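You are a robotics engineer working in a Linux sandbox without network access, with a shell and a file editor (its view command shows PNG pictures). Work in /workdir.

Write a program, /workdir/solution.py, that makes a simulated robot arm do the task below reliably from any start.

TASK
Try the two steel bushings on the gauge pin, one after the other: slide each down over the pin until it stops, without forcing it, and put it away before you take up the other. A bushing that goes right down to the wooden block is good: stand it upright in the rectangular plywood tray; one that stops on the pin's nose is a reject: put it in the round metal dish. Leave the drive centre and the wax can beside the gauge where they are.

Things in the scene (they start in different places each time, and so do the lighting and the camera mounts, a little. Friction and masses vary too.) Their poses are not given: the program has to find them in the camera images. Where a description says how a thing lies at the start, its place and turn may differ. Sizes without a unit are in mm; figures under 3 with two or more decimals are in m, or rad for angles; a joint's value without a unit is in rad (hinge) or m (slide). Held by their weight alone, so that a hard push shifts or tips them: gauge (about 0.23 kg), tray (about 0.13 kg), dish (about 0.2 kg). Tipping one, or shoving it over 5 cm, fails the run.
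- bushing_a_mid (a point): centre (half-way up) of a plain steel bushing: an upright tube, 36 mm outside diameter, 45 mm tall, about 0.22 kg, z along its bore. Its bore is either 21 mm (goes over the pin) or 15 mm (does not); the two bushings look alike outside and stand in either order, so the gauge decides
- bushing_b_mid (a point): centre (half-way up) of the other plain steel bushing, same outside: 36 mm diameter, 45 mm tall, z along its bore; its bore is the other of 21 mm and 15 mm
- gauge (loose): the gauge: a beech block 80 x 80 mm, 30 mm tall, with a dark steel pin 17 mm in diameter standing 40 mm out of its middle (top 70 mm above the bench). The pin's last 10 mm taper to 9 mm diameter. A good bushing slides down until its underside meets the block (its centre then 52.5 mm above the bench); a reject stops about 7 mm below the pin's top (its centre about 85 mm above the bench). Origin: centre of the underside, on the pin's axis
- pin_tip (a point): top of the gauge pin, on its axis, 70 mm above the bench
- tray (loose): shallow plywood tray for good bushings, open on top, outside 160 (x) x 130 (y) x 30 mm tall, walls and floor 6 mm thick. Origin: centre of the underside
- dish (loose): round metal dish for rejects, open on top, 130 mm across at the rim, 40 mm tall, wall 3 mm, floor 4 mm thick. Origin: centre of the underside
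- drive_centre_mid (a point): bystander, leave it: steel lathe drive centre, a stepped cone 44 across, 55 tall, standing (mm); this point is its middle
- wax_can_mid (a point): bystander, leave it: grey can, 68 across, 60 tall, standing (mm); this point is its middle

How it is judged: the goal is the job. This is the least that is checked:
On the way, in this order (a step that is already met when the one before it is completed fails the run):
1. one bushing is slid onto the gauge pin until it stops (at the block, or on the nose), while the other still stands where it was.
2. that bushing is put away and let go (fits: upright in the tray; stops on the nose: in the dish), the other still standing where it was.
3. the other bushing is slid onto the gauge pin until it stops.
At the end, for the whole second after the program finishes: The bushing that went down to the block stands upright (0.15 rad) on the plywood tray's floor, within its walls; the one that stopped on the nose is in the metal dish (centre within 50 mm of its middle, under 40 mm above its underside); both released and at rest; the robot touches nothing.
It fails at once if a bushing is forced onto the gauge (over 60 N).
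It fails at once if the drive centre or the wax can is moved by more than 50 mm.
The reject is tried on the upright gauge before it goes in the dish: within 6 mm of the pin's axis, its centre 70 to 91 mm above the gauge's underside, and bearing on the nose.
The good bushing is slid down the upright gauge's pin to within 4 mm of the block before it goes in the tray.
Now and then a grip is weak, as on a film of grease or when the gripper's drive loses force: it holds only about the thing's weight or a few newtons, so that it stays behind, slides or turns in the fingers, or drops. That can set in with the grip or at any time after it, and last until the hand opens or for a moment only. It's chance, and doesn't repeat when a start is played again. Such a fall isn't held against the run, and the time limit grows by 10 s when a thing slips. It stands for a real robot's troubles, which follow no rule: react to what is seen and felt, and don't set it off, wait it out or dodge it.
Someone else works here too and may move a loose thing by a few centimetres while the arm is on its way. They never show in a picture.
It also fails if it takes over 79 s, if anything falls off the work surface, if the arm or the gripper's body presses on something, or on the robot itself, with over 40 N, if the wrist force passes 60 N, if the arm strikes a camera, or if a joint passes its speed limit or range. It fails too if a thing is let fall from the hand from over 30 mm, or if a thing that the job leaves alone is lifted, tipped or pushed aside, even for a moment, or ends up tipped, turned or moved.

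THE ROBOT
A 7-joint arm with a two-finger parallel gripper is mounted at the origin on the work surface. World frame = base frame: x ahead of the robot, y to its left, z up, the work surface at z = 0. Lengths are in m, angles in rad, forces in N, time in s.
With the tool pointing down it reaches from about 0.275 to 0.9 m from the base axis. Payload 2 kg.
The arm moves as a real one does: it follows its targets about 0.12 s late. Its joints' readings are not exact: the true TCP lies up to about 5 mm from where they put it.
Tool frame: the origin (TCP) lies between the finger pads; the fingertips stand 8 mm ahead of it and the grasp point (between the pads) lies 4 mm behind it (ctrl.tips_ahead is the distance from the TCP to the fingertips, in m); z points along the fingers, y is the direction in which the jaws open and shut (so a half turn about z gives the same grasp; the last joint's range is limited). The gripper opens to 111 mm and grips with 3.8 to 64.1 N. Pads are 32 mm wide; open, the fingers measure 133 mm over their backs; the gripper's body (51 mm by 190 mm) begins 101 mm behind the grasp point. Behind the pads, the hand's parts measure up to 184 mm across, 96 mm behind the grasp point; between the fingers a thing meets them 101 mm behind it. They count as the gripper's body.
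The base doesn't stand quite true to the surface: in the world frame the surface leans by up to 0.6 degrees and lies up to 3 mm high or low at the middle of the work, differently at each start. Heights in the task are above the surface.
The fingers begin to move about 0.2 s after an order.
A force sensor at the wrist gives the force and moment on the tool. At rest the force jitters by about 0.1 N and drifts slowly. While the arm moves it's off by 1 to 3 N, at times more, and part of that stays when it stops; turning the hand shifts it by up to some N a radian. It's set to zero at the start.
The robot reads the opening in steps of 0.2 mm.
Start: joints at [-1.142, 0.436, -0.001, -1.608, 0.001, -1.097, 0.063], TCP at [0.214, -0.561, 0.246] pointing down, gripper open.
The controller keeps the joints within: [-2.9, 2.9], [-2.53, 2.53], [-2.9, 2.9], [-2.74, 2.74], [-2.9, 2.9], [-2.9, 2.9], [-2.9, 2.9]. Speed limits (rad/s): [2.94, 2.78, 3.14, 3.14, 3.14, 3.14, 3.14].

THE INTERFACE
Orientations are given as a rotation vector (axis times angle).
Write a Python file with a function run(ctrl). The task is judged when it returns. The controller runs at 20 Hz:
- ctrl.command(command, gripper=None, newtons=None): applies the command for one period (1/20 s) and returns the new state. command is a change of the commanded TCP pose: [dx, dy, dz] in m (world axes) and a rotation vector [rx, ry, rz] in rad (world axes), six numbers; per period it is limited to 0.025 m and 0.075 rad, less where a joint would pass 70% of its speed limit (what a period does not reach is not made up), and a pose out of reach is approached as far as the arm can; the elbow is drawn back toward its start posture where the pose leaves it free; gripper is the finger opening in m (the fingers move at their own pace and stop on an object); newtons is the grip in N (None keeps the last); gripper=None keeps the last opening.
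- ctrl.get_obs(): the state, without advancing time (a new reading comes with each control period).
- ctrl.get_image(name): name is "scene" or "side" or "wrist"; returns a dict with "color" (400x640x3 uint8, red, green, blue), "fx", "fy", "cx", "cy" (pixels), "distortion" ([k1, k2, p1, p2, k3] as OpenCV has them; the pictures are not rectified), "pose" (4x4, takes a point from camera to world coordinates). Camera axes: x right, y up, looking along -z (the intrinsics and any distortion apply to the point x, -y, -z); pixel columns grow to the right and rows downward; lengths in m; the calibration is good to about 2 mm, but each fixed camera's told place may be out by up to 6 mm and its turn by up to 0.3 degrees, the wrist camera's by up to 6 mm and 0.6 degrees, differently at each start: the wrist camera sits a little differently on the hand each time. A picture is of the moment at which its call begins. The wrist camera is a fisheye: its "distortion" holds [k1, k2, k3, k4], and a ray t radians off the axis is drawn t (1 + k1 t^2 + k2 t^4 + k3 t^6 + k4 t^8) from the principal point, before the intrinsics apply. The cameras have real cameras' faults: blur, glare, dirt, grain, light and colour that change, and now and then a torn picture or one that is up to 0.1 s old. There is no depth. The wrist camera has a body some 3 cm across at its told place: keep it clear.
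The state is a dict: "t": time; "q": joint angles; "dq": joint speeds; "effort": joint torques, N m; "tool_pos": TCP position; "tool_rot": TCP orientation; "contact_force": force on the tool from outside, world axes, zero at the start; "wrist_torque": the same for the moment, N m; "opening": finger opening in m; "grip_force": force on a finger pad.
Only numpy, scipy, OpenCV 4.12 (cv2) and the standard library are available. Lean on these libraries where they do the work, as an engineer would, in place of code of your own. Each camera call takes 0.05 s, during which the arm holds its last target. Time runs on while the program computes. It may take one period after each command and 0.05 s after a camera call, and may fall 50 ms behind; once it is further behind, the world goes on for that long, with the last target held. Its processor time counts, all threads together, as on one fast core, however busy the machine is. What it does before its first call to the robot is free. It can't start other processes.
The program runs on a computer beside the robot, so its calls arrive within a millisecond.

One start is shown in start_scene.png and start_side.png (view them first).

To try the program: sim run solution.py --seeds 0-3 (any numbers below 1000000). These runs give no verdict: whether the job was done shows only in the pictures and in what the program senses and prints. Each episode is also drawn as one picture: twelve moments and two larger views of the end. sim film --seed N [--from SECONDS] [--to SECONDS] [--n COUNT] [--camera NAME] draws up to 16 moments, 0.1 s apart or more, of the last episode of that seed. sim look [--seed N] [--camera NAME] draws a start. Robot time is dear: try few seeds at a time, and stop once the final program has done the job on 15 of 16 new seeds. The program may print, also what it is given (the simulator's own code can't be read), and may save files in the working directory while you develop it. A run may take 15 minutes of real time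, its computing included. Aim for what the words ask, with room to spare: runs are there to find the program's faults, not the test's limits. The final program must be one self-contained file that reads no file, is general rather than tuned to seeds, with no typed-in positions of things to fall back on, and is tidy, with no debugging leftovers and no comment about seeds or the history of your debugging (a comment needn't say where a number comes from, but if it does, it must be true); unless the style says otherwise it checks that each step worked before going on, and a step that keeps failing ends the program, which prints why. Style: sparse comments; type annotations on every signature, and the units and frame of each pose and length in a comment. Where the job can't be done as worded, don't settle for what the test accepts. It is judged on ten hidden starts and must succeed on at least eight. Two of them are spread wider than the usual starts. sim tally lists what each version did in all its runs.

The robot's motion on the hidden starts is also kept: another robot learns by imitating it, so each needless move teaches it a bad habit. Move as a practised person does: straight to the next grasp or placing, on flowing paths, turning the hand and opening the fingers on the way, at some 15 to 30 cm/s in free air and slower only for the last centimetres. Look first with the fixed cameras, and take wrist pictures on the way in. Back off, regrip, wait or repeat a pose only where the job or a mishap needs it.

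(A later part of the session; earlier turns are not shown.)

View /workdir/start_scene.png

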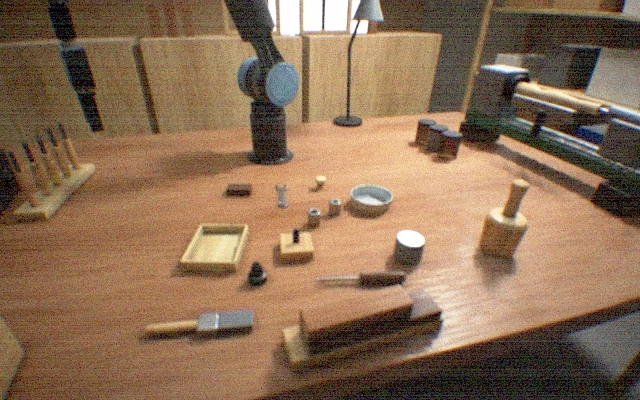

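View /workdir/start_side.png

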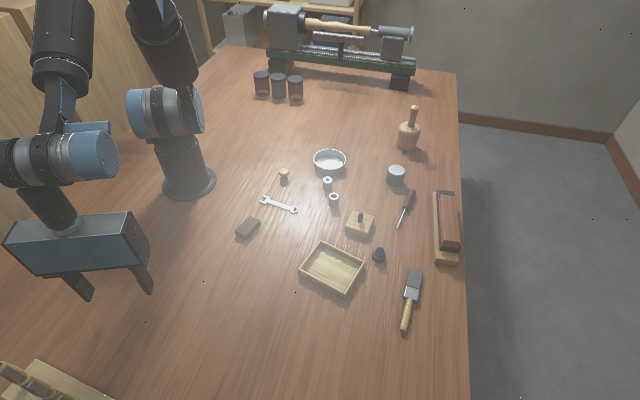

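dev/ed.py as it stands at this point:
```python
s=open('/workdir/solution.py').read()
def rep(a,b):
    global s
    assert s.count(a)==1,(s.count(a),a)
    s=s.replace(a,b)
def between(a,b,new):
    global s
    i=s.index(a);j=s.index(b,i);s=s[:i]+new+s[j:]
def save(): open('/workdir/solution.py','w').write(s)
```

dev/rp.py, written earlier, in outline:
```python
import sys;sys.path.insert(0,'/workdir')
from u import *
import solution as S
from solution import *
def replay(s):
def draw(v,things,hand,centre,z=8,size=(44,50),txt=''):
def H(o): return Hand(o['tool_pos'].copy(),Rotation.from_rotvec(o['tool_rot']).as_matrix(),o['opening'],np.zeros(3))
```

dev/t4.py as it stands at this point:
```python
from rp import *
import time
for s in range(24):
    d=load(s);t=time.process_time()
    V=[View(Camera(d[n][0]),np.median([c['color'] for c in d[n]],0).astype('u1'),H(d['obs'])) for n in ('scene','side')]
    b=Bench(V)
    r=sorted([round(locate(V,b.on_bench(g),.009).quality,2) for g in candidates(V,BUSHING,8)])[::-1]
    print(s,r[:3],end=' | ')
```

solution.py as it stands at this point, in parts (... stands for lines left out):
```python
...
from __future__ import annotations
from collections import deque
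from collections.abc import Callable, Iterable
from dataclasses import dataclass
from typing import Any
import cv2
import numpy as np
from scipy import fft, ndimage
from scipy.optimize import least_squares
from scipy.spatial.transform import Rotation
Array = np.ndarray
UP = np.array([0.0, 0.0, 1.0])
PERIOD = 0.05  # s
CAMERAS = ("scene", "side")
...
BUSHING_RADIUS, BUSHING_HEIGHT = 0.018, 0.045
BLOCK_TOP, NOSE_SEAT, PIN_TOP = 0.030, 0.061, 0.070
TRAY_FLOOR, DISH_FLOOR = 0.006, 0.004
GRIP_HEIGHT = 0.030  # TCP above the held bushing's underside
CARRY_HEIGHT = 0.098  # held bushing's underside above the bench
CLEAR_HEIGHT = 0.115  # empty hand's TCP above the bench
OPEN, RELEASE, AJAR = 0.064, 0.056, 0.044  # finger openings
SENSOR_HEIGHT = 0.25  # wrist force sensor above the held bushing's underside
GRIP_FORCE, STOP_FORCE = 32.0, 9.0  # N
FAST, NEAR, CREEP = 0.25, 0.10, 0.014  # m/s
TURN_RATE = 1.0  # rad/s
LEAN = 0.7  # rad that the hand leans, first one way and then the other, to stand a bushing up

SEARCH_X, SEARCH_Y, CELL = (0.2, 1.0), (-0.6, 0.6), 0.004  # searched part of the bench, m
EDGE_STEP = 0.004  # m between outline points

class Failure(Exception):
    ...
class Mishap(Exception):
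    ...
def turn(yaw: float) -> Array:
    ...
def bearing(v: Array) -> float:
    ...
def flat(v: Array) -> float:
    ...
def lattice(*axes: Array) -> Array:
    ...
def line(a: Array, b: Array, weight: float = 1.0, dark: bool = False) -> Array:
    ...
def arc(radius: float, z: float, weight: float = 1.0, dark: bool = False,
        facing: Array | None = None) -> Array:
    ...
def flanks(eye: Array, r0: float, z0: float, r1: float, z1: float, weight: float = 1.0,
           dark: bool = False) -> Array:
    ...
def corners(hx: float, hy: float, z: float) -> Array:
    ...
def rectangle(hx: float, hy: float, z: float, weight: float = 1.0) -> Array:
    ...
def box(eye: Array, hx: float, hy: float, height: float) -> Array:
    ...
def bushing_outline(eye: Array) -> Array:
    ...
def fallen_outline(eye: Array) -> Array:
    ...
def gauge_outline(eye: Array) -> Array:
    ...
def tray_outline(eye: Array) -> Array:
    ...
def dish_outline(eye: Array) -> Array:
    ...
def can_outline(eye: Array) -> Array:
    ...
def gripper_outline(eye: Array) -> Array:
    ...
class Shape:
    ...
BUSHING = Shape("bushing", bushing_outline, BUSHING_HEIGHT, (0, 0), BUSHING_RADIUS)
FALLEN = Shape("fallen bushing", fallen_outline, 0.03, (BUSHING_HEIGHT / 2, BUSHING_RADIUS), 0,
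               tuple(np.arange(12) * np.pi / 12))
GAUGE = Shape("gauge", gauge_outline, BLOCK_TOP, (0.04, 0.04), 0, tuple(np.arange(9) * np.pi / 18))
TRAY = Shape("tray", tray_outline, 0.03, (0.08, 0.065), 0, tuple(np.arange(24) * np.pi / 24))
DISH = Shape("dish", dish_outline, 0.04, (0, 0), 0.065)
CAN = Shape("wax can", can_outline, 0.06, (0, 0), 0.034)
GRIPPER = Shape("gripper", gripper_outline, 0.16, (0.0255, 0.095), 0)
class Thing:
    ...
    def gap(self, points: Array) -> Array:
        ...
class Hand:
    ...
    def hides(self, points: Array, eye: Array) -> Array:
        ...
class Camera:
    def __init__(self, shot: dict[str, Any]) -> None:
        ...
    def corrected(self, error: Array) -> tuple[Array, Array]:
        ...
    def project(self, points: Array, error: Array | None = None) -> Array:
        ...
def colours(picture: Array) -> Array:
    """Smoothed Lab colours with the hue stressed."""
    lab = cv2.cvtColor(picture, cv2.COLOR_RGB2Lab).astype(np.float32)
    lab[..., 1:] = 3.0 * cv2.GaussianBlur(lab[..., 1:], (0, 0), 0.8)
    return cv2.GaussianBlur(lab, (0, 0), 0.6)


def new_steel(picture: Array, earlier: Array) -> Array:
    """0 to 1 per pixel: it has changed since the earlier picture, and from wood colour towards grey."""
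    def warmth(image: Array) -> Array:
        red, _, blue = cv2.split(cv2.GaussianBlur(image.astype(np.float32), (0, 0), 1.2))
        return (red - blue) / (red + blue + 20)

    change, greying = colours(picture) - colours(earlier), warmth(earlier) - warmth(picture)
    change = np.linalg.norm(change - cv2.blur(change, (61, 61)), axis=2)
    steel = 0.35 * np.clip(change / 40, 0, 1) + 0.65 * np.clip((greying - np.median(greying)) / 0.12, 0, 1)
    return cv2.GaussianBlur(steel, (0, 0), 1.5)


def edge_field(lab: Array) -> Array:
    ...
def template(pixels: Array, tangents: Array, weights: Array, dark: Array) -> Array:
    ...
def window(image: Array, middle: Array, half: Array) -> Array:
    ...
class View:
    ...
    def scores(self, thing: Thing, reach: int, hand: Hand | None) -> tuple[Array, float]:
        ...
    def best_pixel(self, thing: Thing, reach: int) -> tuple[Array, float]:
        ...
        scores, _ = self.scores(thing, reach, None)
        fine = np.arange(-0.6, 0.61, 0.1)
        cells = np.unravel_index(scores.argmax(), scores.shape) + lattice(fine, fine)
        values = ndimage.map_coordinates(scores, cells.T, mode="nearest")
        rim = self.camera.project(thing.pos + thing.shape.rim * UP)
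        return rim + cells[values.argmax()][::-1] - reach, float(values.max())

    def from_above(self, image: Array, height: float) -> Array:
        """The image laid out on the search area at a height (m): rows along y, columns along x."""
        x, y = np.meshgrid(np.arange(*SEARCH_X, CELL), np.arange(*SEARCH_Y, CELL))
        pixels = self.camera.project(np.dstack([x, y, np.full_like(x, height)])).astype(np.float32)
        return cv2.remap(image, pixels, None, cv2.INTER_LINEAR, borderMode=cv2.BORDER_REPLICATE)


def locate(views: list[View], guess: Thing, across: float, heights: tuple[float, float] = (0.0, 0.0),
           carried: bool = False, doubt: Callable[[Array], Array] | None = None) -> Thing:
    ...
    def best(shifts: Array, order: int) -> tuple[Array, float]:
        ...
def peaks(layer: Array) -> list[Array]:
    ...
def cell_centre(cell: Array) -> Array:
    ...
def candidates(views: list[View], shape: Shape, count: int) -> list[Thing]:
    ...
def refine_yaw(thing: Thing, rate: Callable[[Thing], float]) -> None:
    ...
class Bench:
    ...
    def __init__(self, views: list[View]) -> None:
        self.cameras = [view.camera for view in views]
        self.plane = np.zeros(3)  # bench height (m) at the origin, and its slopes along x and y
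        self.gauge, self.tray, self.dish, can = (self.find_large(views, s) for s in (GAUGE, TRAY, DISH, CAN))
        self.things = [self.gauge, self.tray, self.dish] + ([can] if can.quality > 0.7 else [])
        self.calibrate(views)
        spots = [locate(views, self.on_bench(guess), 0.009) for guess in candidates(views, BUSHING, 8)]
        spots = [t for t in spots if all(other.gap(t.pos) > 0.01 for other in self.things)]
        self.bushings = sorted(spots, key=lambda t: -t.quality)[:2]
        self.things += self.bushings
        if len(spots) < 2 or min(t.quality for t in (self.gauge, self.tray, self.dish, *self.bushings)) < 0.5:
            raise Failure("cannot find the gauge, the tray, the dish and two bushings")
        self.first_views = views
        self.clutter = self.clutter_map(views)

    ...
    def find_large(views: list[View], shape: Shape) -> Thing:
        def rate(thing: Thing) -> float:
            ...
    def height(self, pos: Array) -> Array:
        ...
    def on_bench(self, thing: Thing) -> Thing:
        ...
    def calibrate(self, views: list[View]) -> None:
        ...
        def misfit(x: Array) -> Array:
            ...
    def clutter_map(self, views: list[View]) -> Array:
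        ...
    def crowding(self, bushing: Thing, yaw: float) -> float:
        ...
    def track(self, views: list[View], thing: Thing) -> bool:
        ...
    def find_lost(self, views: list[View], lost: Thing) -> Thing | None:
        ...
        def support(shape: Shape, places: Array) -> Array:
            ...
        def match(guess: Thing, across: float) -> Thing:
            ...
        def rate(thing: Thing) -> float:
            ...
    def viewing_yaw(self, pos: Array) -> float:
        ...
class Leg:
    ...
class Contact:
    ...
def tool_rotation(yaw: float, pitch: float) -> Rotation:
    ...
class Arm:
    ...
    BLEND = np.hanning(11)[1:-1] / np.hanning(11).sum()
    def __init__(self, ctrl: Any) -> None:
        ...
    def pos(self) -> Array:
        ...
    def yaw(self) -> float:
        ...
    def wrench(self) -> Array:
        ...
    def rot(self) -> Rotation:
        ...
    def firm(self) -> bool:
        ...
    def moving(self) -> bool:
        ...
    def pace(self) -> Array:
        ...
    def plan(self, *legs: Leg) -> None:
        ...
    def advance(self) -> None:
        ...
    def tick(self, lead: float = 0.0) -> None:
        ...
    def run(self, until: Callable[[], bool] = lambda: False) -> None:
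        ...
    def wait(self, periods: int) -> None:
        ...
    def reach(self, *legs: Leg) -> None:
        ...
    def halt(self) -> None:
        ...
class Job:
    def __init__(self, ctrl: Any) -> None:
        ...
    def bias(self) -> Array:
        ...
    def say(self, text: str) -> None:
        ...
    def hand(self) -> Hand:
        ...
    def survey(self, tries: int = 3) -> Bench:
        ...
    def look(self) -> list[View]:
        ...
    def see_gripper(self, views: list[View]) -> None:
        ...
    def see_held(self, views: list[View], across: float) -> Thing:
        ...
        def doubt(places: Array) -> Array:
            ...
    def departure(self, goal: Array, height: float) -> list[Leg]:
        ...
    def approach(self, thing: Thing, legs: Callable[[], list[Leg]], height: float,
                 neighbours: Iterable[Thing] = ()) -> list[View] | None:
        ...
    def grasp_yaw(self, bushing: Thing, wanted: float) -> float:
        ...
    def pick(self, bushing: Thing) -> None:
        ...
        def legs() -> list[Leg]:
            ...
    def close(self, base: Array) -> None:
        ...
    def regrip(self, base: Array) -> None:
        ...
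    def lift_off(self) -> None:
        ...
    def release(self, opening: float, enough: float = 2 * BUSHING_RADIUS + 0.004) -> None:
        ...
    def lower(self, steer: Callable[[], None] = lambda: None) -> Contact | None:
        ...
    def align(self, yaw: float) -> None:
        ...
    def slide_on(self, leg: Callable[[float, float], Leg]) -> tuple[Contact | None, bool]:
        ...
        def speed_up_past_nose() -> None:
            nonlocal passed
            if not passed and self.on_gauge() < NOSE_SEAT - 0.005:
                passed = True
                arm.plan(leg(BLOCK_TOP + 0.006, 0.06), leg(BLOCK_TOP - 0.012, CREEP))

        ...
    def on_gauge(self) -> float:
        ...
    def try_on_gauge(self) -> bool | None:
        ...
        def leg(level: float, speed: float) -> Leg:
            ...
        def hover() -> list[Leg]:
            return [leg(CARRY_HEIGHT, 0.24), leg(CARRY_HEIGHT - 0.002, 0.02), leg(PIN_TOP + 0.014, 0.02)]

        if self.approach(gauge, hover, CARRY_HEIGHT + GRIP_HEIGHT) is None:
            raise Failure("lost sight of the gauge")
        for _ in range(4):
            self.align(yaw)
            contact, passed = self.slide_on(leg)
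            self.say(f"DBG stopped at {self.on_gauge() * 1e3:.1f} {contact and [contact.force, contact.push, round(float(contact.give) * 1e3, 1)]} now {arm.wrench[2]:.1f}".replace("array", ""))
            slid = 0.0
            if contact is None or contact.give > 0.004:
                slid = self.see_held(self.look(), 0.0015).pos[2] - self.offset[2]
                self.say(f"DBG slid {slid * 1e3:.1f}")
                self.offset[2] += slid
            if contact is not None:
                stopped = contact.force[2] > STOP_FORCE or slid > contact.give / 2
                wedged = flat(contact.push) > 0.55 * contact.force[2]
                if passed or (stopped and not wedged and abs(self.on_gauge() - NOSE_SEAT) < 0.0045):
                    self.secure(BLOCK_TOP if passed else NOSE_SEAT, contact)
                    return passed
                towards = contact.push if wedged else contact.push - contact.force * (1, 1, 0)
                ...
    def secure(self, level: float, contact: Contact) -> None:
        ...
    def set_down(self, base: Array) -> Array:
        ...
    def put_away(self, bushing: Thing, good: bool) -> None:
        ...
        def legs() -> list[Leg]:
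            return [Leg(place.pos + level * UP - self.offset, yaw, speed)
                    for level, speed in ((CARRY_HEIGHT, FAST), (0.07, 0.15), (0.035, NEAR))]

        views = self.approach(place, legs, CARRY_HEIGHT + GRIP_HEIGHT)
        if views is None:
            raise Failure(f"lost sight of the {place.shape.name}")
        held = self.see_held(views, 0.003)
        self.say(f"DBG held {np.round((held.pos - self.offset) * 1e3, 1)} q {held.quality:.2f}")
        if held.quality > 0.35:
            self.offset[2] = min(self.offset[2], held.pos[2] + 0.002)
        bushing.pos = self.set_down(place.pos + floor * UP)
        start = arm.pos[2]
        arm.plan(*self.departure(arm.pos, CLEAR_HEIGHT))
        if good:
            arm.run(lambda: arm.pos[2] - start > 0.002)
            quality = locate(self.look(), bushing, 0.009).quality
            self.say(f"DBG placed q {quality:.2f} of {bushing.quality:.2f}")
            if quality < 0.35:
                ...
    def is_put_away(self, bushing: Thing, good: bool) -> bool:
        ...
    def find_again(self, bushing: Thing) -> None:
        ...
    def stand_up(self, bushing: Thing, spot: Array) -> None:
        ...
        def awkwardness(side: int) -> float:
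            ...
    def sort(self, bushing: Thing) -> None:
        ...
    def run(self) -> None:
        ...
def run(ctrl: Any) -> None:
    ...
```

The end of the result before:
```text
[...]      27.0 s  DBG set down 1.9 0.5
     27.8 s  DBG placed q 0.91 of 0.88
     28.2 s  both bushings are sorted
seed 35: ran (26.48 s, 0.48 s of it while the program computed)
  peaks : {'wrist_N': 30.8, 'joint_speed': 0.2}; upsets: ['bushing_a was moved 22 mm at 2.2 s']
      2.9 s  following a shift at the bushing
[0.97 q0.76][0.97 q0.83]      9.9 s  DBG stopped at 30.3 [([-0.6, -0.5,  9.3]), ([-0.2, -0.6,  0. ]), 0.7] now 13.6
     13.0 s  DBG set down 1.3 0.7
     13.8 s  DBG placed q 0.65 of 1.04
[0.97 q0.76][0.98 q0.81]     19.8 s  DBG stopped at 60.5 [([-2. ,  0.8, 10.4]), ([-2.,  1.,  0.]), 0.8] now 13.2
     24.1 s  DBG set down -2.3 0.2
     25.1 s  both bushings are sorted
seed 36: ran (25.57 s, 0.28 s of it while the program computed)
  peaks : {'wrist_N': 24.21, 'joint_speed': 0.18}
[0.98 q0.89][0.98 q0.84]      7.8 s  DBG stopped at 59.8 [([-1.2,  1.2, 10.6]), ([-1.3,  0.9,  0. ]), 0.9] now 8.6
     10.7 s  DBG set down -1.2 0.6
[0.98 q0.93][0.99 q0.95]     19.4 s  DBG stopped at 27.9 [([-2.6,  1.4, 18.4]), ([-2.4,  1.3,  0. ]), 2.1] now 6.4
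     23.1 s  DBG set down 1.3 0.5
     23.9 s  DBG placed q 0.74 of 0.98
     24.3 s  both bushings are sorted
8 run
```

```bash
cd /workdir/dev; python3 - <<'E'
from ed import *
rep('''    def warmth(image: Array) -> Array:
        red, _, blue = cv2.split(cv2.GaussianBlur(image.astype(np.float32), (0, 0), 1.2))
        return (red - blue) / (red + blue + 20)

''','')
rep('''def new_steel(''','''def warmth(picture: Array) -> Array:
    """Per pixel: high on wood, about 0 on steel."""
    red, _, blue = cv2.split(cv2.GaussianBlur(picture.astype(np.float32), (0, 0), 1.2))
    return (red - blue) / (red + blue + 20)


def new_steel(''')
rep('''    def from_above(''','''    def greyness(self, point: Array) -> float:
        """-1 to 1: how much greyer a world point looks than its surroundings."""
        patch = warmth(window(self.picture, np.round(self.camera.project(point)).astype(int), np.array([18, 18])))
        return float(np.clip((np.median(patch) - patch[16:21, 14:23].mean()) / 0.1, -1, 1))

    def from_above(''')
rep('''        self.bushings = sorted(spots, key=lambda t: -t.quality)[:2]
''','''        spots.sort(key=lambda t: -t.quality - 0.12 * sum(v.greyness(t.pos + BUSHING_HEIGHT * UP) for v in views))
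        self.bushings = spots[:2]
''')
rep('''        if len(spots) < 2 or min(t.quality for t in (self.gauge, self.tray, self.dish, *self.bushings)) < 0.5:''','''        if len(spots) < 2 or min(t.quality for t in self.things) < 0.45:''')
rep("self.on_gauge() < NOSE_SEAT - 0.005:","self.on_gauge() < NOSE_SEAT - 0.006:")
rep('''                if passed or (stopped and not wedged and abs(self.on_gauge() - NOSE_SEAT) < 0.0045):
                    self.secure(BLOCK_TOP if passed else NOSE_SEAT, contact)
                    return passed
''','''                good = passed and self.on_gauge() < NOSE_SEAT - 0.013
                if good or (stopped and not wedged and -0.007 < self.on_gauge() - NOSE_SEAT < 0.0045):
                    self.secure(BLOCK_TOP if good else NOSE_SEAT, contact)
                    return good
''')
rep("0.25, 0.10, 0.014","0.25, 0.10, 0.013")
rep("if quality < 0.35:","if quality < 0.3:")
save()
E
cd ..; cat > dev/t4.py <<'E'
from rp import *
import os
for s in range(37):
    if s<24:
        d=load(s);V=[View(Camera(d[n][0]),np.median([c['color'] for c in d[n]],0).astype('u1'),H(d['obs'])) for n in ('scene','side')];b=Bench(V)
    else: b,l,_=replay(s);V=l[0][1]
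    r=[locate(V,b.on_bench(g),.009) for g in candidates(V,BUSHING,8)]
    r=sorted([round(t.quality+.12*sum(v.greyness(t.pos+.045*UP) for v in V),2) for t in r if all(o.gap(t.pos)>.01 for o in b.things[:-2])])[::-1]
    print(s,r[:3],end=' | ')
E
python3 dev/t4.py; echo; sed -n '/^class Job/,$p' solution.py
```

```text
0 [1.2, 1.13, 0.63] | 1 [1.09, 0.94, 0.63] | 2 [1.13, 1.03, 0.56] | 3 [1.22, 1.21, 0.61] | 4 [1.23, 1.12, 0.51] | 5 [1.16, 1.07, 0.64] | 6 [1.23, 1.1, 0.63] | 7 [1.2, 0.91, 0.53] | 8 [1.23, 1.13, 0.61] | 9 [1.23, 1.19, 0.59] | 10 [1.24, 1.24, 0.59] | 11 [1.25, 1.16, 0.57] | 12 [1.18, 0.98, 0.47] | 13 [1.18, 1.16, 0.61] | 14 [1.2, 1.1, 0.62] | 15 [1.18, 1.18, 0.7] | 16 [1.11, 1.11, 0.59] | 17 [1.24, 1.09, 0.64] | 18 [1.17, 1.04, 0.47] | 19 [1.19, 1.18, 0.51] | 20 [1.23, 1.17, 0.66] | 21 [1.14, 1.09, 0.56] | 22 [1.22, 1.19, 0.65] | 23 [1.17, 1.13, 0.5] | 24 [1.24, 1.22, 0.6] | 25 [1.08, 1.07, 0.57] | 26 [1.24, 1.19, 0.68] | 27 [1.18, 1.16, 0.37] | 28 [1.26, 1.18, 0.64] | 29 [1.18, 1.12, 0.52] | 30 [1.19, 1.08, 0.49] | 31 [1.09, 0.93, 0.66] | 32 [1.24, 1.17, 0.64] | 33 [1.2, 1.17, 0.61] | 34 [1.24, 1.11, 0.58] | 35 [1.28, 1.23, 0.64] | 36 [1.22, 1.14, 0.76] | 
class Job:
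    def __init__(self, ctrl: Any) -> None:
        self.ctrl = ctrl
        self.arm = Arm(ctrl)
        self.sightings: list[Array] = []  # of the TCP, less the TCP as read; m, world axes
        self.offset = np.zeros(3)  # held bushing's underside as seen, less the TCP as read; m, world axes
        self.bench = self.survey()

    @property
    def bias(self) -> Array:
        """From the TCP as the joints put it to the TCP as the cameras see it; m, world axes."""
        return np.median(self.sightings[-3:], axis=0) if self.sightings else np.zeros(3)

    def say(self, text: str) -> None:
        print(f"{self.ctrl.get_obs()['t']:5.1f} s  {text}")

    def hand(self) -> Hand:
        return Hand(self.arm.pos, self.arm.rot.as_matrix(), self.arm.state["opening"], self.bias)

    def survey(self, tries: int = 3) -> Bench:
        views = []
        for name in CAMERAS:
            shots = [self.ctrl.get_image(name) for _ in range(3)]
            picture = np.median([shot["color"] for shot in shots], axis=0).astype(np.uint8)
            views.append(View(Camera(shots[0]), picture, self.hand()))
        try:
            bench = Bench(views)
        except Failure:
            if tries == 1:
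                raise
            return self.survey(tries - 1)
        self.see_gripper(views)
        return bench

    def look(self) -> list[View]:
        """A picture from each fixed camera, taken without stopping."""
        views = []
        for name, camera in zip(CAMERAS, self.bench.cameras):
            if np.linalg.norm(self.arm.pace[:3]) > 0.17 * PERIOD:
                self.arm.tick(lead=0.5)
            views.append(View(camera, self.ctrl.get_image(name)["color"], self.hand()))
            self.arm.tick()
        return views

    def see_gripper(self, views: list[View]) -> None:
        found = locate(views, Thing(GRIPPER, np.zeros(3)), 0.0135, (-0.012, 0.012), carried=True)
        if found.quality > 0.65:
            self.sightings.append(found.pos)

    def see_held(self, views: list[View], across: float) -> Thing:
        """The bushing in the fingers, its position taken from the TCP.

        It is expected where it was gripped, give or take `across` (m), unless it has slid up or down.
        """
        def doubt(places: Array) -> Array:
            along, up = (places - self.offset) @ views[0].hand.rot[:, 0], places[:, 2] - self.offset[2]
            return 0.03 * (along / 0.0025) ** 2 + np.minimum(0.03 * (up / 0.0012) ** 2, 0.2)

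        found = locate(views, Thing(BUSHING, self.offset), across, (-0.021, 0.021), True, doubt)
        return locate(views, found, 0.0015, (-0.0015, 0.0015), True, doubt)

    def departure(self, goal: Array, height: float) -> list[Leg]:
        """Legs that rise to a TCP height (m above the bench) and curve into the way to the goal."""
        start, yaw = self.arm.trail[-1][:3], self.arm.yaw
        rise = self.bench.height(start) + height - start[2]
        if rise < 0.005:
            return []
        way = (goal - start) * (1, 1, 0)
        curve = way * min(0.012 / max(flat(way), 1e-6), 0.3)
        ease = [] if self.arm.moving else [Leg(start + min(0.008, rise / 2) * UP, yaw, 0.07)]
        return [*ease, Leg(start + max(rise - 0.015, rise / 2) * UP, yaw, 0.17),
                Leg(start + rise * UP + curve, yaw, 0.22)]

    def approach(self, thing: Thing, legs: Callable[[], list[Leg]], height: float,
                 neighbours: Iterable[Thing] = ()) -> list[View] | None:
        """Travel at a TCP height (m) and along `legs` to a thing, bending the way if it was shifted.

        Returns the last pictures with the final leg under way, or None if the thing is not seen.
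        """
        arm = self.arm
        route = legs()
        far = flat(route[0].pos - arm.pos) > 0.012
        arm.plan(*(self.departure(route[0].pos, height) if far or arm.holding else []), *route)
        arm.run(lambda: len(arm.route) <= len(route) and flat(arm.pos - route[0].pos) < 0.17)
        early = flat(arm.pos - route[0].pos) > 0.11
        for _ in range(6):
            if not early:
                arm.run(lambda: len(arm.route) <= 1)
            views = self.look()
            before = thing.pos
            seen = self.bench.track(views, thing)
            shifted = flat(thing.pos - before) > 0.004
            self.see_gripper(views)
            for other in neighbours:
                before = other.pos
                self.bench.track(views, other)
                shifted |= flat(other.pos - before) > 0.008 and other.gap(thing.pos) < 0.07
            if shifted:
                self.say(f"following a shift at the {thing.shape.name}")
            route = legs()
            if seen and not shifted and not early:
                arm.plan(route[-1])
                return views
            arm.plan(*(route if len(arm.route) >= len(route) or not seen else route[-2:]))
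            early = False
        arm.plan()
        return None

    def grasp_yaw(self, bushing: Thing, wanted: float) -> float:
        """The turn of the hand nearest the wanted one that leaves the fingers room."""
        yaws = [yaw for yaw in wanted + np.radians(np.arange(-90, 91, 10))
                if abs(yaw - bearing(bushing.pos)) < 2.4]  # within the last joint's range
        return min(yaws, key=lambda yaw: 0.15 * abs(yaw - wanted) + self.bench.crowding(bushing, yaw))

    def pick(self, bushing: Thing) -> None:
        arm, bench = self.arm, self.bench
        yaw = bench.viewing_yaw(bench.gauge.pos)

        def legs() -> list[Leg]:
            nonlocal yaw
            yaw = self.grasp_yaw(bushing, yaw)
            grip = bushing.pos + GRIP_HEIGHT * UP - self.bias
            above = np.r_[grip[:2], max(grip[2] + 0.05, bench.height(grip) + CLEAR_HEIGHT)]
            route = [Leg(above, yaw, FAST), Leg(grip + 0.042 * UP, yaw, 0.15), Leg(grip, yaw, NEAR)]
            return route[1:] if overhead else route

        overhead = flat(bushing.pos - self.bias - arm.pos) < 0.012
        arm.opening = OPEN
        neighbours = [t for t in bench.things if t is not bushing and 0 < t.gap(bushing.pos) < 0.11]
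        if self.approach(bushing, legs, CLEAR_HEIGHT, neighbours) is None:
            raise Mishap("the bushing is not where it was")
        goal = arm.route[-1].pos
        arm.run(lambda: arm.pos[2] - goal[2] < 0.012)
        self.close(bushing.pos)
        self.say(f"DBG picked {np.round(self.offset * 1e3, 1)} bias {np.round(self.bias * 1e3, 1)} yaw {np.degrees(arm.yaw):.0f}")
        self.lift_off()

    def close(self, base: Array) -> None:
        """Grip the bushing that is between the fingers, its underside at `base` (m, as seen)."""
        arm = self.arm
        arm.opening = 0.0
        for _ in range(16):
            arm.tick()
            if arm.firm:
                break
        if abs(arm.state["opening"] - 2 * BUSHING_RADIUS) > 0.004:
            raise Mishap("the fingers did not close on the bushing")
        arm.holding = True
        self.offset = base - arm.pos

    def regrip(self, base: Array) -> None:
        """Take a fresh hold of a bushing that is supported at `base` (m, as seen) between the fingers."""
        arm = self.arm
        self.release(AJAR)
        grip = np.r_[arm.trail[-1][:2], base[2] + GRIP_HEIGHT - self.bias[2]]
        arm.plan(Leg(grip, arm.yaw, NEAR))
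        arm.run(lambda: abs(arm.pos[2] - grip[2]) < 0.002)
        self.close(base)

    def lift_off(self) -> None:
        """Start the bushing upwards, gripping it afresh if the grip fades as it takes the weight."""
        arm = self.arm
        base = arm.pos + self.offset
        for _ in range(4):
            start = arm.pos[2]
            arm.plan(*self.departure(arm.trail[-1][:3], CARRY_HEIGHT + GRIP_HEIGHT))
            arm.run(lambda: arm.pos[2] - start > 0.002 or not arm.firm)
            if arm.firm:
                return
            self.say("the grip is weak: gripping afresh")
            arm.halt()
            self.regrip(base)
        raise Failure("the grip stays weak")

    def release(self, opening: float, enough: float = 2 * BUSHING_RADIUS + 0.004) -> None:
        arm = self.arm
        arm.holding, arm.opening = False, opening
        for _ in range(30):
            arm.tick()
            if arm.state["opening"] > enough:
                return
        raise Failure("the fingers do not open")

    def lower(self, steer: Callable[[], None] = lambda: None) -> Contact | None:
        """Go on down the route until something bears the load; `steer` is called while nothing does."""
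        arm = self.arm
        free, free_height = [arm.wrench], arm.pos[2]
        while arm.moving:
            arm.tick()
            load = arm.wrench - np.median(free[-12:], axis=0)
            give = free_height - arm.pos[2]
            if load[2] < 1.6:
                free.append(arm.wrench)
                free_height = arm.pos[2]
                steer()
            elif load[2] > STOP_FORCE or give > 0.007:
                arm.halt()
                return Contact(load[:3], np.array([-load[4], load[3], 0.0]) / SENSOR_HEIGHT, give)
        return None

    def align(self, yaw: float) -> None:
        """Measure the held bushing and the pin together, twice in agreement if they can be seen."""
        arm, gauge = self.arm, self.bench.gauge
        offsets: list[Array] = []
        for _ in range(6):
            arm.run(lambda: flat(arm.pos - arm.trail[-1][:3]) < 0.003)
            views = self.look()
            before = gauge.pos
            seen = self.bench.track(views, gauge)
            held = self.see_held(views, 0.0075)
            self.say(f"DBG gauge {np.round(gauge.pos * 1e3, 1)} {self.bench.dbg} held {np.round(held.pos * 1e3, 1)} q {held.quality:.2f}")
            if flat(gauge.pos - before) > 0.004:
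                arm.plan(Leg(gauge.pos + (PIN_TOP + 0.016) * UP - self.offset, yaw, NEAR))
                arm.run()
            elif seen and held.quality > 0.35:
                gauge.pos = (gauge.pos + before) / 2
                offsets.append(held.pos)
                if len(offsets) > 1 and np.linalg.norm(offsets[-1] - offsets[-2]) < 0.002:
                    break
        if offsets:
            self.offset = np.mean(offsets[-2:], axis=0)
        if flat(arm.pos - arm.target) > 0.0025:  # motion that the joints' speed limits held back
            arm.target[:2] = arm.pos[:2]

    def slide_on(self, leg: Callable[[float, float], Leg]) -> tuple[Contact | None, bool]:
        """Lower the bushing over the pin; returns the contact and whether it passed the nose freely."""
        arm = self.arm
        passed = False

        def speed_up_past_nose() -> None:
            nonlocal passed
            if not passed and self.on_gauge() < NOSE_SEAT - 0.006:
                passed = True
                arm.plan(leg(BLOCK_TOP + 0.006, 0.06), leg(BLOCK_TOP - 0.012, CREEP))

        arm.plan(leg(PIN_TOP + 0.008, 0.04), leg(PIN_TOP + 0.003, 0.04), leg(BLOCK_TOP, CREEP))
        arm.run(lambda: self.on_gauge() < PIN_TOP + 0.008)
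        contact = self.lower(speed_up_past_nose)
        arm.wait(4)
        return contact, passed

    def on_gauge(self) -> float:
        """Height (m) of the held bushing's underside above the gauge's."""
        return float(self.arm.pos[2] + self.offset[2] - self.bench.gauge.pos[2])

    def try_on_gauge(self) -> bool | None:
        """Slide the held bushing down the pin: True at the block, False on the nose, None if it won't go."""
        arm, gauge = self.arm, self.bench.gauge
        yaw = self.bench.viewing_yaw(gauge.pos)
        nudge = np.zeros(3)

        def leg(level: float, speed: float) -> Leg:
            return Leg(gauge.pos + nudge + level * UP - self.offset, yaw, speed)

        def hover() -> list[Leg]:
            return [leg(CARRY_HEIGHT, 0.24), leg(CARRY_HEIGHT - 0.002, 0.02), leg(PIN_TOP + 0.014, 0.02)]

        if self.approach(gauge, hover, CARRY_HEIGHT + GRIP_HEIGHT) is None:
            raise Failure("lost sight of the gauge")
        for _ in range(4):
            self.align(yaw)
            contact, passed = self.slide_on(leg)
            self.say(f"DBG stopped at {self.on_gauge() * 1e3:.1f} {contact and [contact.force, contact.push, round(float(contact.give) * 1e3, 1)]} now {arm.wrench[2]:.1f}".replace("array", ""))
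            slid = 0.0
            if contact is None or contact.give > 0.004:
                slid = self.see_held(self.look(), 0.0015).pos[2] - self.offset[2]
                self.say(f"DBG slid {slid * 1e3:.1f}")
                self.offset[2] += slid
            if contact is not None:
                stopped = contact.force[2] > STOP_FORCE or slid > contact.give / 2
                wedged = flat(contact.push) > 0.55 * contact.force[2]
                good = passed and self.on_gauge() < NOSE_SEAT - 0.013
                if good or (stopped and not wedged and -0.007 < self.on_gauge() - NOSE_SEAT < 0.0045):
                    self.secure(BLOCK_TOP if good else NOSE_SEAT, contact)
                    return good
                towards = contact.push if wedged else contact.push - contact.force * (1, 1, 0)
                nudge += 0.0025 * towards / max(flat(towards), 1e-6)
            self.say("the bushing did not settle on the pin")
            arm.plan(Leg(arm.pos + (PIN_TOP + 0.016 - self.on_gauge()) * UP, yaw, 0.06))
            arm.run()
        return None

    def secure(self, level: float, contact: Contact) -> None:
        """Make sure that the bushing rests at a level (m) of the gauge and is gripped at the usual height."""
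        above = self.on_gauge() - level
        grip_error = self.bias[2] - self.offset[2] - GRIP_HEIGHT
        if contact.give > 0.004 or above > 0.004 or abs(grip_error) > 0.007:
            self.say("the bushing has shifted in the fingers: gripping afresh")
            self.regrip(self.arm.pos + self.offset - above * UP)
        else:
            self.offset[2] -= above / 2

    def set_down(self, base: Array) -> Array:
        """Lower the held bushing until its underside is borne at about `base`, and let go."""
        arm = self.arm
        goal = base - self.offset
        arm.plan(Leg(goal + 0.009 * UP, arm.yaw, NEAR), Leg(goal - 0.016 * UP, arm.yaw, CREEP))
        arm.run(lambda: arm.pos[2] - goal[2] < 0.011)
        contact = self.lower()
        self.say(f"DBG set down {(arm.pos[2] - goal[2]) * 1e3:.1f} {contact and round(contact.give * 1e3, 1)}")
        if contact is None:
            raise Failure("found nothing under the bushing to set it on")
        self.release(RELEASE)
        return base

    def put_away(self, bushing: Thing, good: bool) -> None:
        arm = self.arm
        place, floor = (self.bench.tray, TRAY_FLOOR) if good else (self.bench.dish, DISH_FLOOR)
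        yaw = arm.yaw

        def legs() -> list[Leg]:
            return [Leg(place.pos + level * UP - self.offset, yaw, speed)
                    for level, speed in ((CARRY_HEIGHT, FAST), (0.07, 0.15), (0.035, NEAR))]

        views = self.approach(place, legs, CARRY_HEIGHT + GRIP_HEIGHT)
        if views is None:
            raise Failure(f"lost sight of the {place.shape.name}")
        held = self.see_held(views, 0.003)
        self.say(f"DBG held {np.round((held.pos - self.offset) * 1e3, 1)} q {held.quality:.2f}")
        if held.quality > 0.35:
            self.offset[2] = min(self.offset[2], held.pos[2] + 0.002)
        bushing.pos = self.set_down(place.pos + floor * UP)
        start = arm.pos[2]
        arm.plan(*self.departure(arm.pos, CLEAR_HEIGHT))
        if good:
            arm.run(lambda: arm.pos[2] - start > 0.002)
            quality = locate(self.look(), bushing, 0.009).quality
            self.say(f"DBG placed q {quality:.2f} of {bushing.quality:.2f}")
            if quality < 0.3:
                raise Mishap("the bushing is not seen standing in the tray")

    def is_put_away(self, bushing: Thing, good: bool) -> bool:
        if good:
            return bushing.shape is BUSHING and self.bench.tray.gap(bushing.pos) < -0.02
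        return flat(bushing.pos - self.bench.dish.pos) < 0.045

    def find_again(self, bushing: Thing) -> None:
        """Open the hand and look for a lost bushing until it is seen at rest, rising if it is not seen."""
        arm = self.arm
        arm.plan()
        self.release(OPEN, OPEN - 0.005)
        for _ in range(4):
            arm.run()
            views = self.look()
            found: Thing | None = locate(views, bushing, 0.009)
            if found.quality < 0.75 * bushing.quality or found.in_sight < 0.4:
                found = self.bench.find_lost(views, bushing)
            if found is None:
                arm.plan(Leg(arm.trail[-1][:3] + 0.07 * UP, arm.yaw, 0.2))
                continue
            self.say(f"DBG found {found.shape.name} {np.round(found.pos * 1e3, 1)} {found.yaw:.2f} q {found.quality:.2f}")
            again = locate(self.look(), found, 0.0045)
            if again.quality > 0.75 * found.quality and flat(again.pos - found.pos) < 0.003:
                bushing.shape, bushing.pos, bushing.yaw = found.shape, found.pos, found.yaw
                bushing.quality = found.quality
                return
        raise Failure("cannot find the bushing again")

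    def stand_up(self, bushing: Thing, spot: Array) -> None:
        """Grip a fallen bushing with the hand leaning, lean the other way and stand it on a free spot."""
        arm, bench = self.arm, self.bench
        yaw = bushing.yaw + np.pi * round((bearing(bushing.pos) - 0.3 - bushing.yaw) / np.pi)
        along = turn(yaw)[:, 0]

        def awkwardness(side: int) -> float:
            wrist, knuckle = bushing.pos + side * 0.27 * along, bushing.pos + side * 0.04 * along
            walled = any(t.gap(knuckle) > -0.006 > t.gap(bushing.pos) for t in (bench.tray, bench.dish))
            return abs(flat(wrist) - 0.58) + 0.3 * walled

        lean = LEAN * min((-1, 1), key=awkwardness)
        centre = bushing.pos + BUSHING_RADIUS * UP
        grip = centre + 0.006 * UP - self.bias
        arm.opening = RELEASE
        arm.reach(*self.departure(grip, CLEAR_HEIGHT), Leg(grip + 0.1 * UP, yaw, 0.2, lean))
        arm.plan(Leg(grip + 0.045 * UP, yaw, NEAR, lean), Leg(grip, yaw, 0.02, lean))
        arm.run(lambda: arm.pos[2] - grip[2] < 0.044)
        if self.lower() is not None and arm.pos[2] - grip[2] > 0.006:
            arm.reach(Leg(grip + 0.1 * UP, yaw, NEAR, lean))
            raise Failure("no room for the fingers round the fallen bushing")
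        self.close(bushing.pos)
        in_hand = arm.rot.inv().apply(centre - self.bias - arm.pos)
        across = bearing(spot) + np.copysign(np.pi / 2, yaw - bearing(spot))
        goal = spot + 0.0255 * UP - tool_rotation(across, -lean).apply(in_hand) - self.bias
        arm.reach(Leg(grip + 0.11 * UP, yaw, 0.15, lean), Leg(goal + 0.11 * UP, across, 0.2, -lean))
        arm.plan(Leg(goal + 0.012 * UP, across, NEAR, -lean), Leg(goal - 0.012 * UP, across, CREEP, -lean))
        arm.run(lambda: arm.pos[2] - goal[2] < 0.013)
        self.lower()
        self.release(OPEN, OPEN - 0.005)
        arm.reach(Leg(goal + 0.07 * UP, across, 0.15, -lean), Leg(goal + 0.09 * UP, bench.viewing_yaw(spot), 0.15))
        bushing.shape, bushing.pos, bushing.quality = BUSHING, spot, 0.8
        self.find_again(bushing)

    def sort(self, bushing: Thing) -> None:
        """Gauge one bushing and put it away, taking it up again after a mishap."""
        arm = self.arm
        good: bool | None = None
        spot = bushing.pos
        for _ in range(7):
            try:
                if bushing.shape is FALLEN:
                    self.stand_up(bushing, spot)
                    continue
                self.pick(bushing)
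                if all(t.gap(bushing.pos) > 0 for t in (self.bench.gauge, self.bench.tray, self.bench.dish)):
                    spot = bushing.pos
                if good is None:
                    good = self.try_on_gauge()
                    if good is None:
                        arm.plan(Leg(spot + CARRY_HEIGHT * UP - self.offset, arm.yaw, 0.2))
                        arm.run(lambda: not arm.route)
                        bushing.pos = self.set_down(spot)
                        raise Mishap("the bushing will not go onto the pin as it is held")
                    self.say("good: down to the block" if good else "reject: stopped on the nose")
                    bushing.pos = self.bench.gauge.pos + (BLOCK_TOP if good else NOSE_SEAT) * UP
                    self.lift_off()
                self.put_away(bushing, good)
                return
            except Mishap as mishap:
                self.say(str(mishap))
                self.find_again(bushing)
                if good is not None and self.is_put_away(bushing, good):
                    return
        raise Failure("the bushing keeps getting away")

    def run(self) -> None:
        arm = self.arm
        for bushing in sorted(self.bench.bushings, key=lambda t: flat(t.pos - arm.pos)):
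            self.sort(bushing)
        arm.plan(*self.departure(arm.trail[-1][:3], 0.1))
        arm.run()
        self.say("both bushings are sorted")


def run(ctrl: Any) -> None:
    cv2.setNumThreads(1)
    np.set_printoptions(suppress=True, precision=1)  # DBG
    try:
        Job(ctrl).run()
    except Failure as failure:
        print(f"Stopped: {failure}")
```

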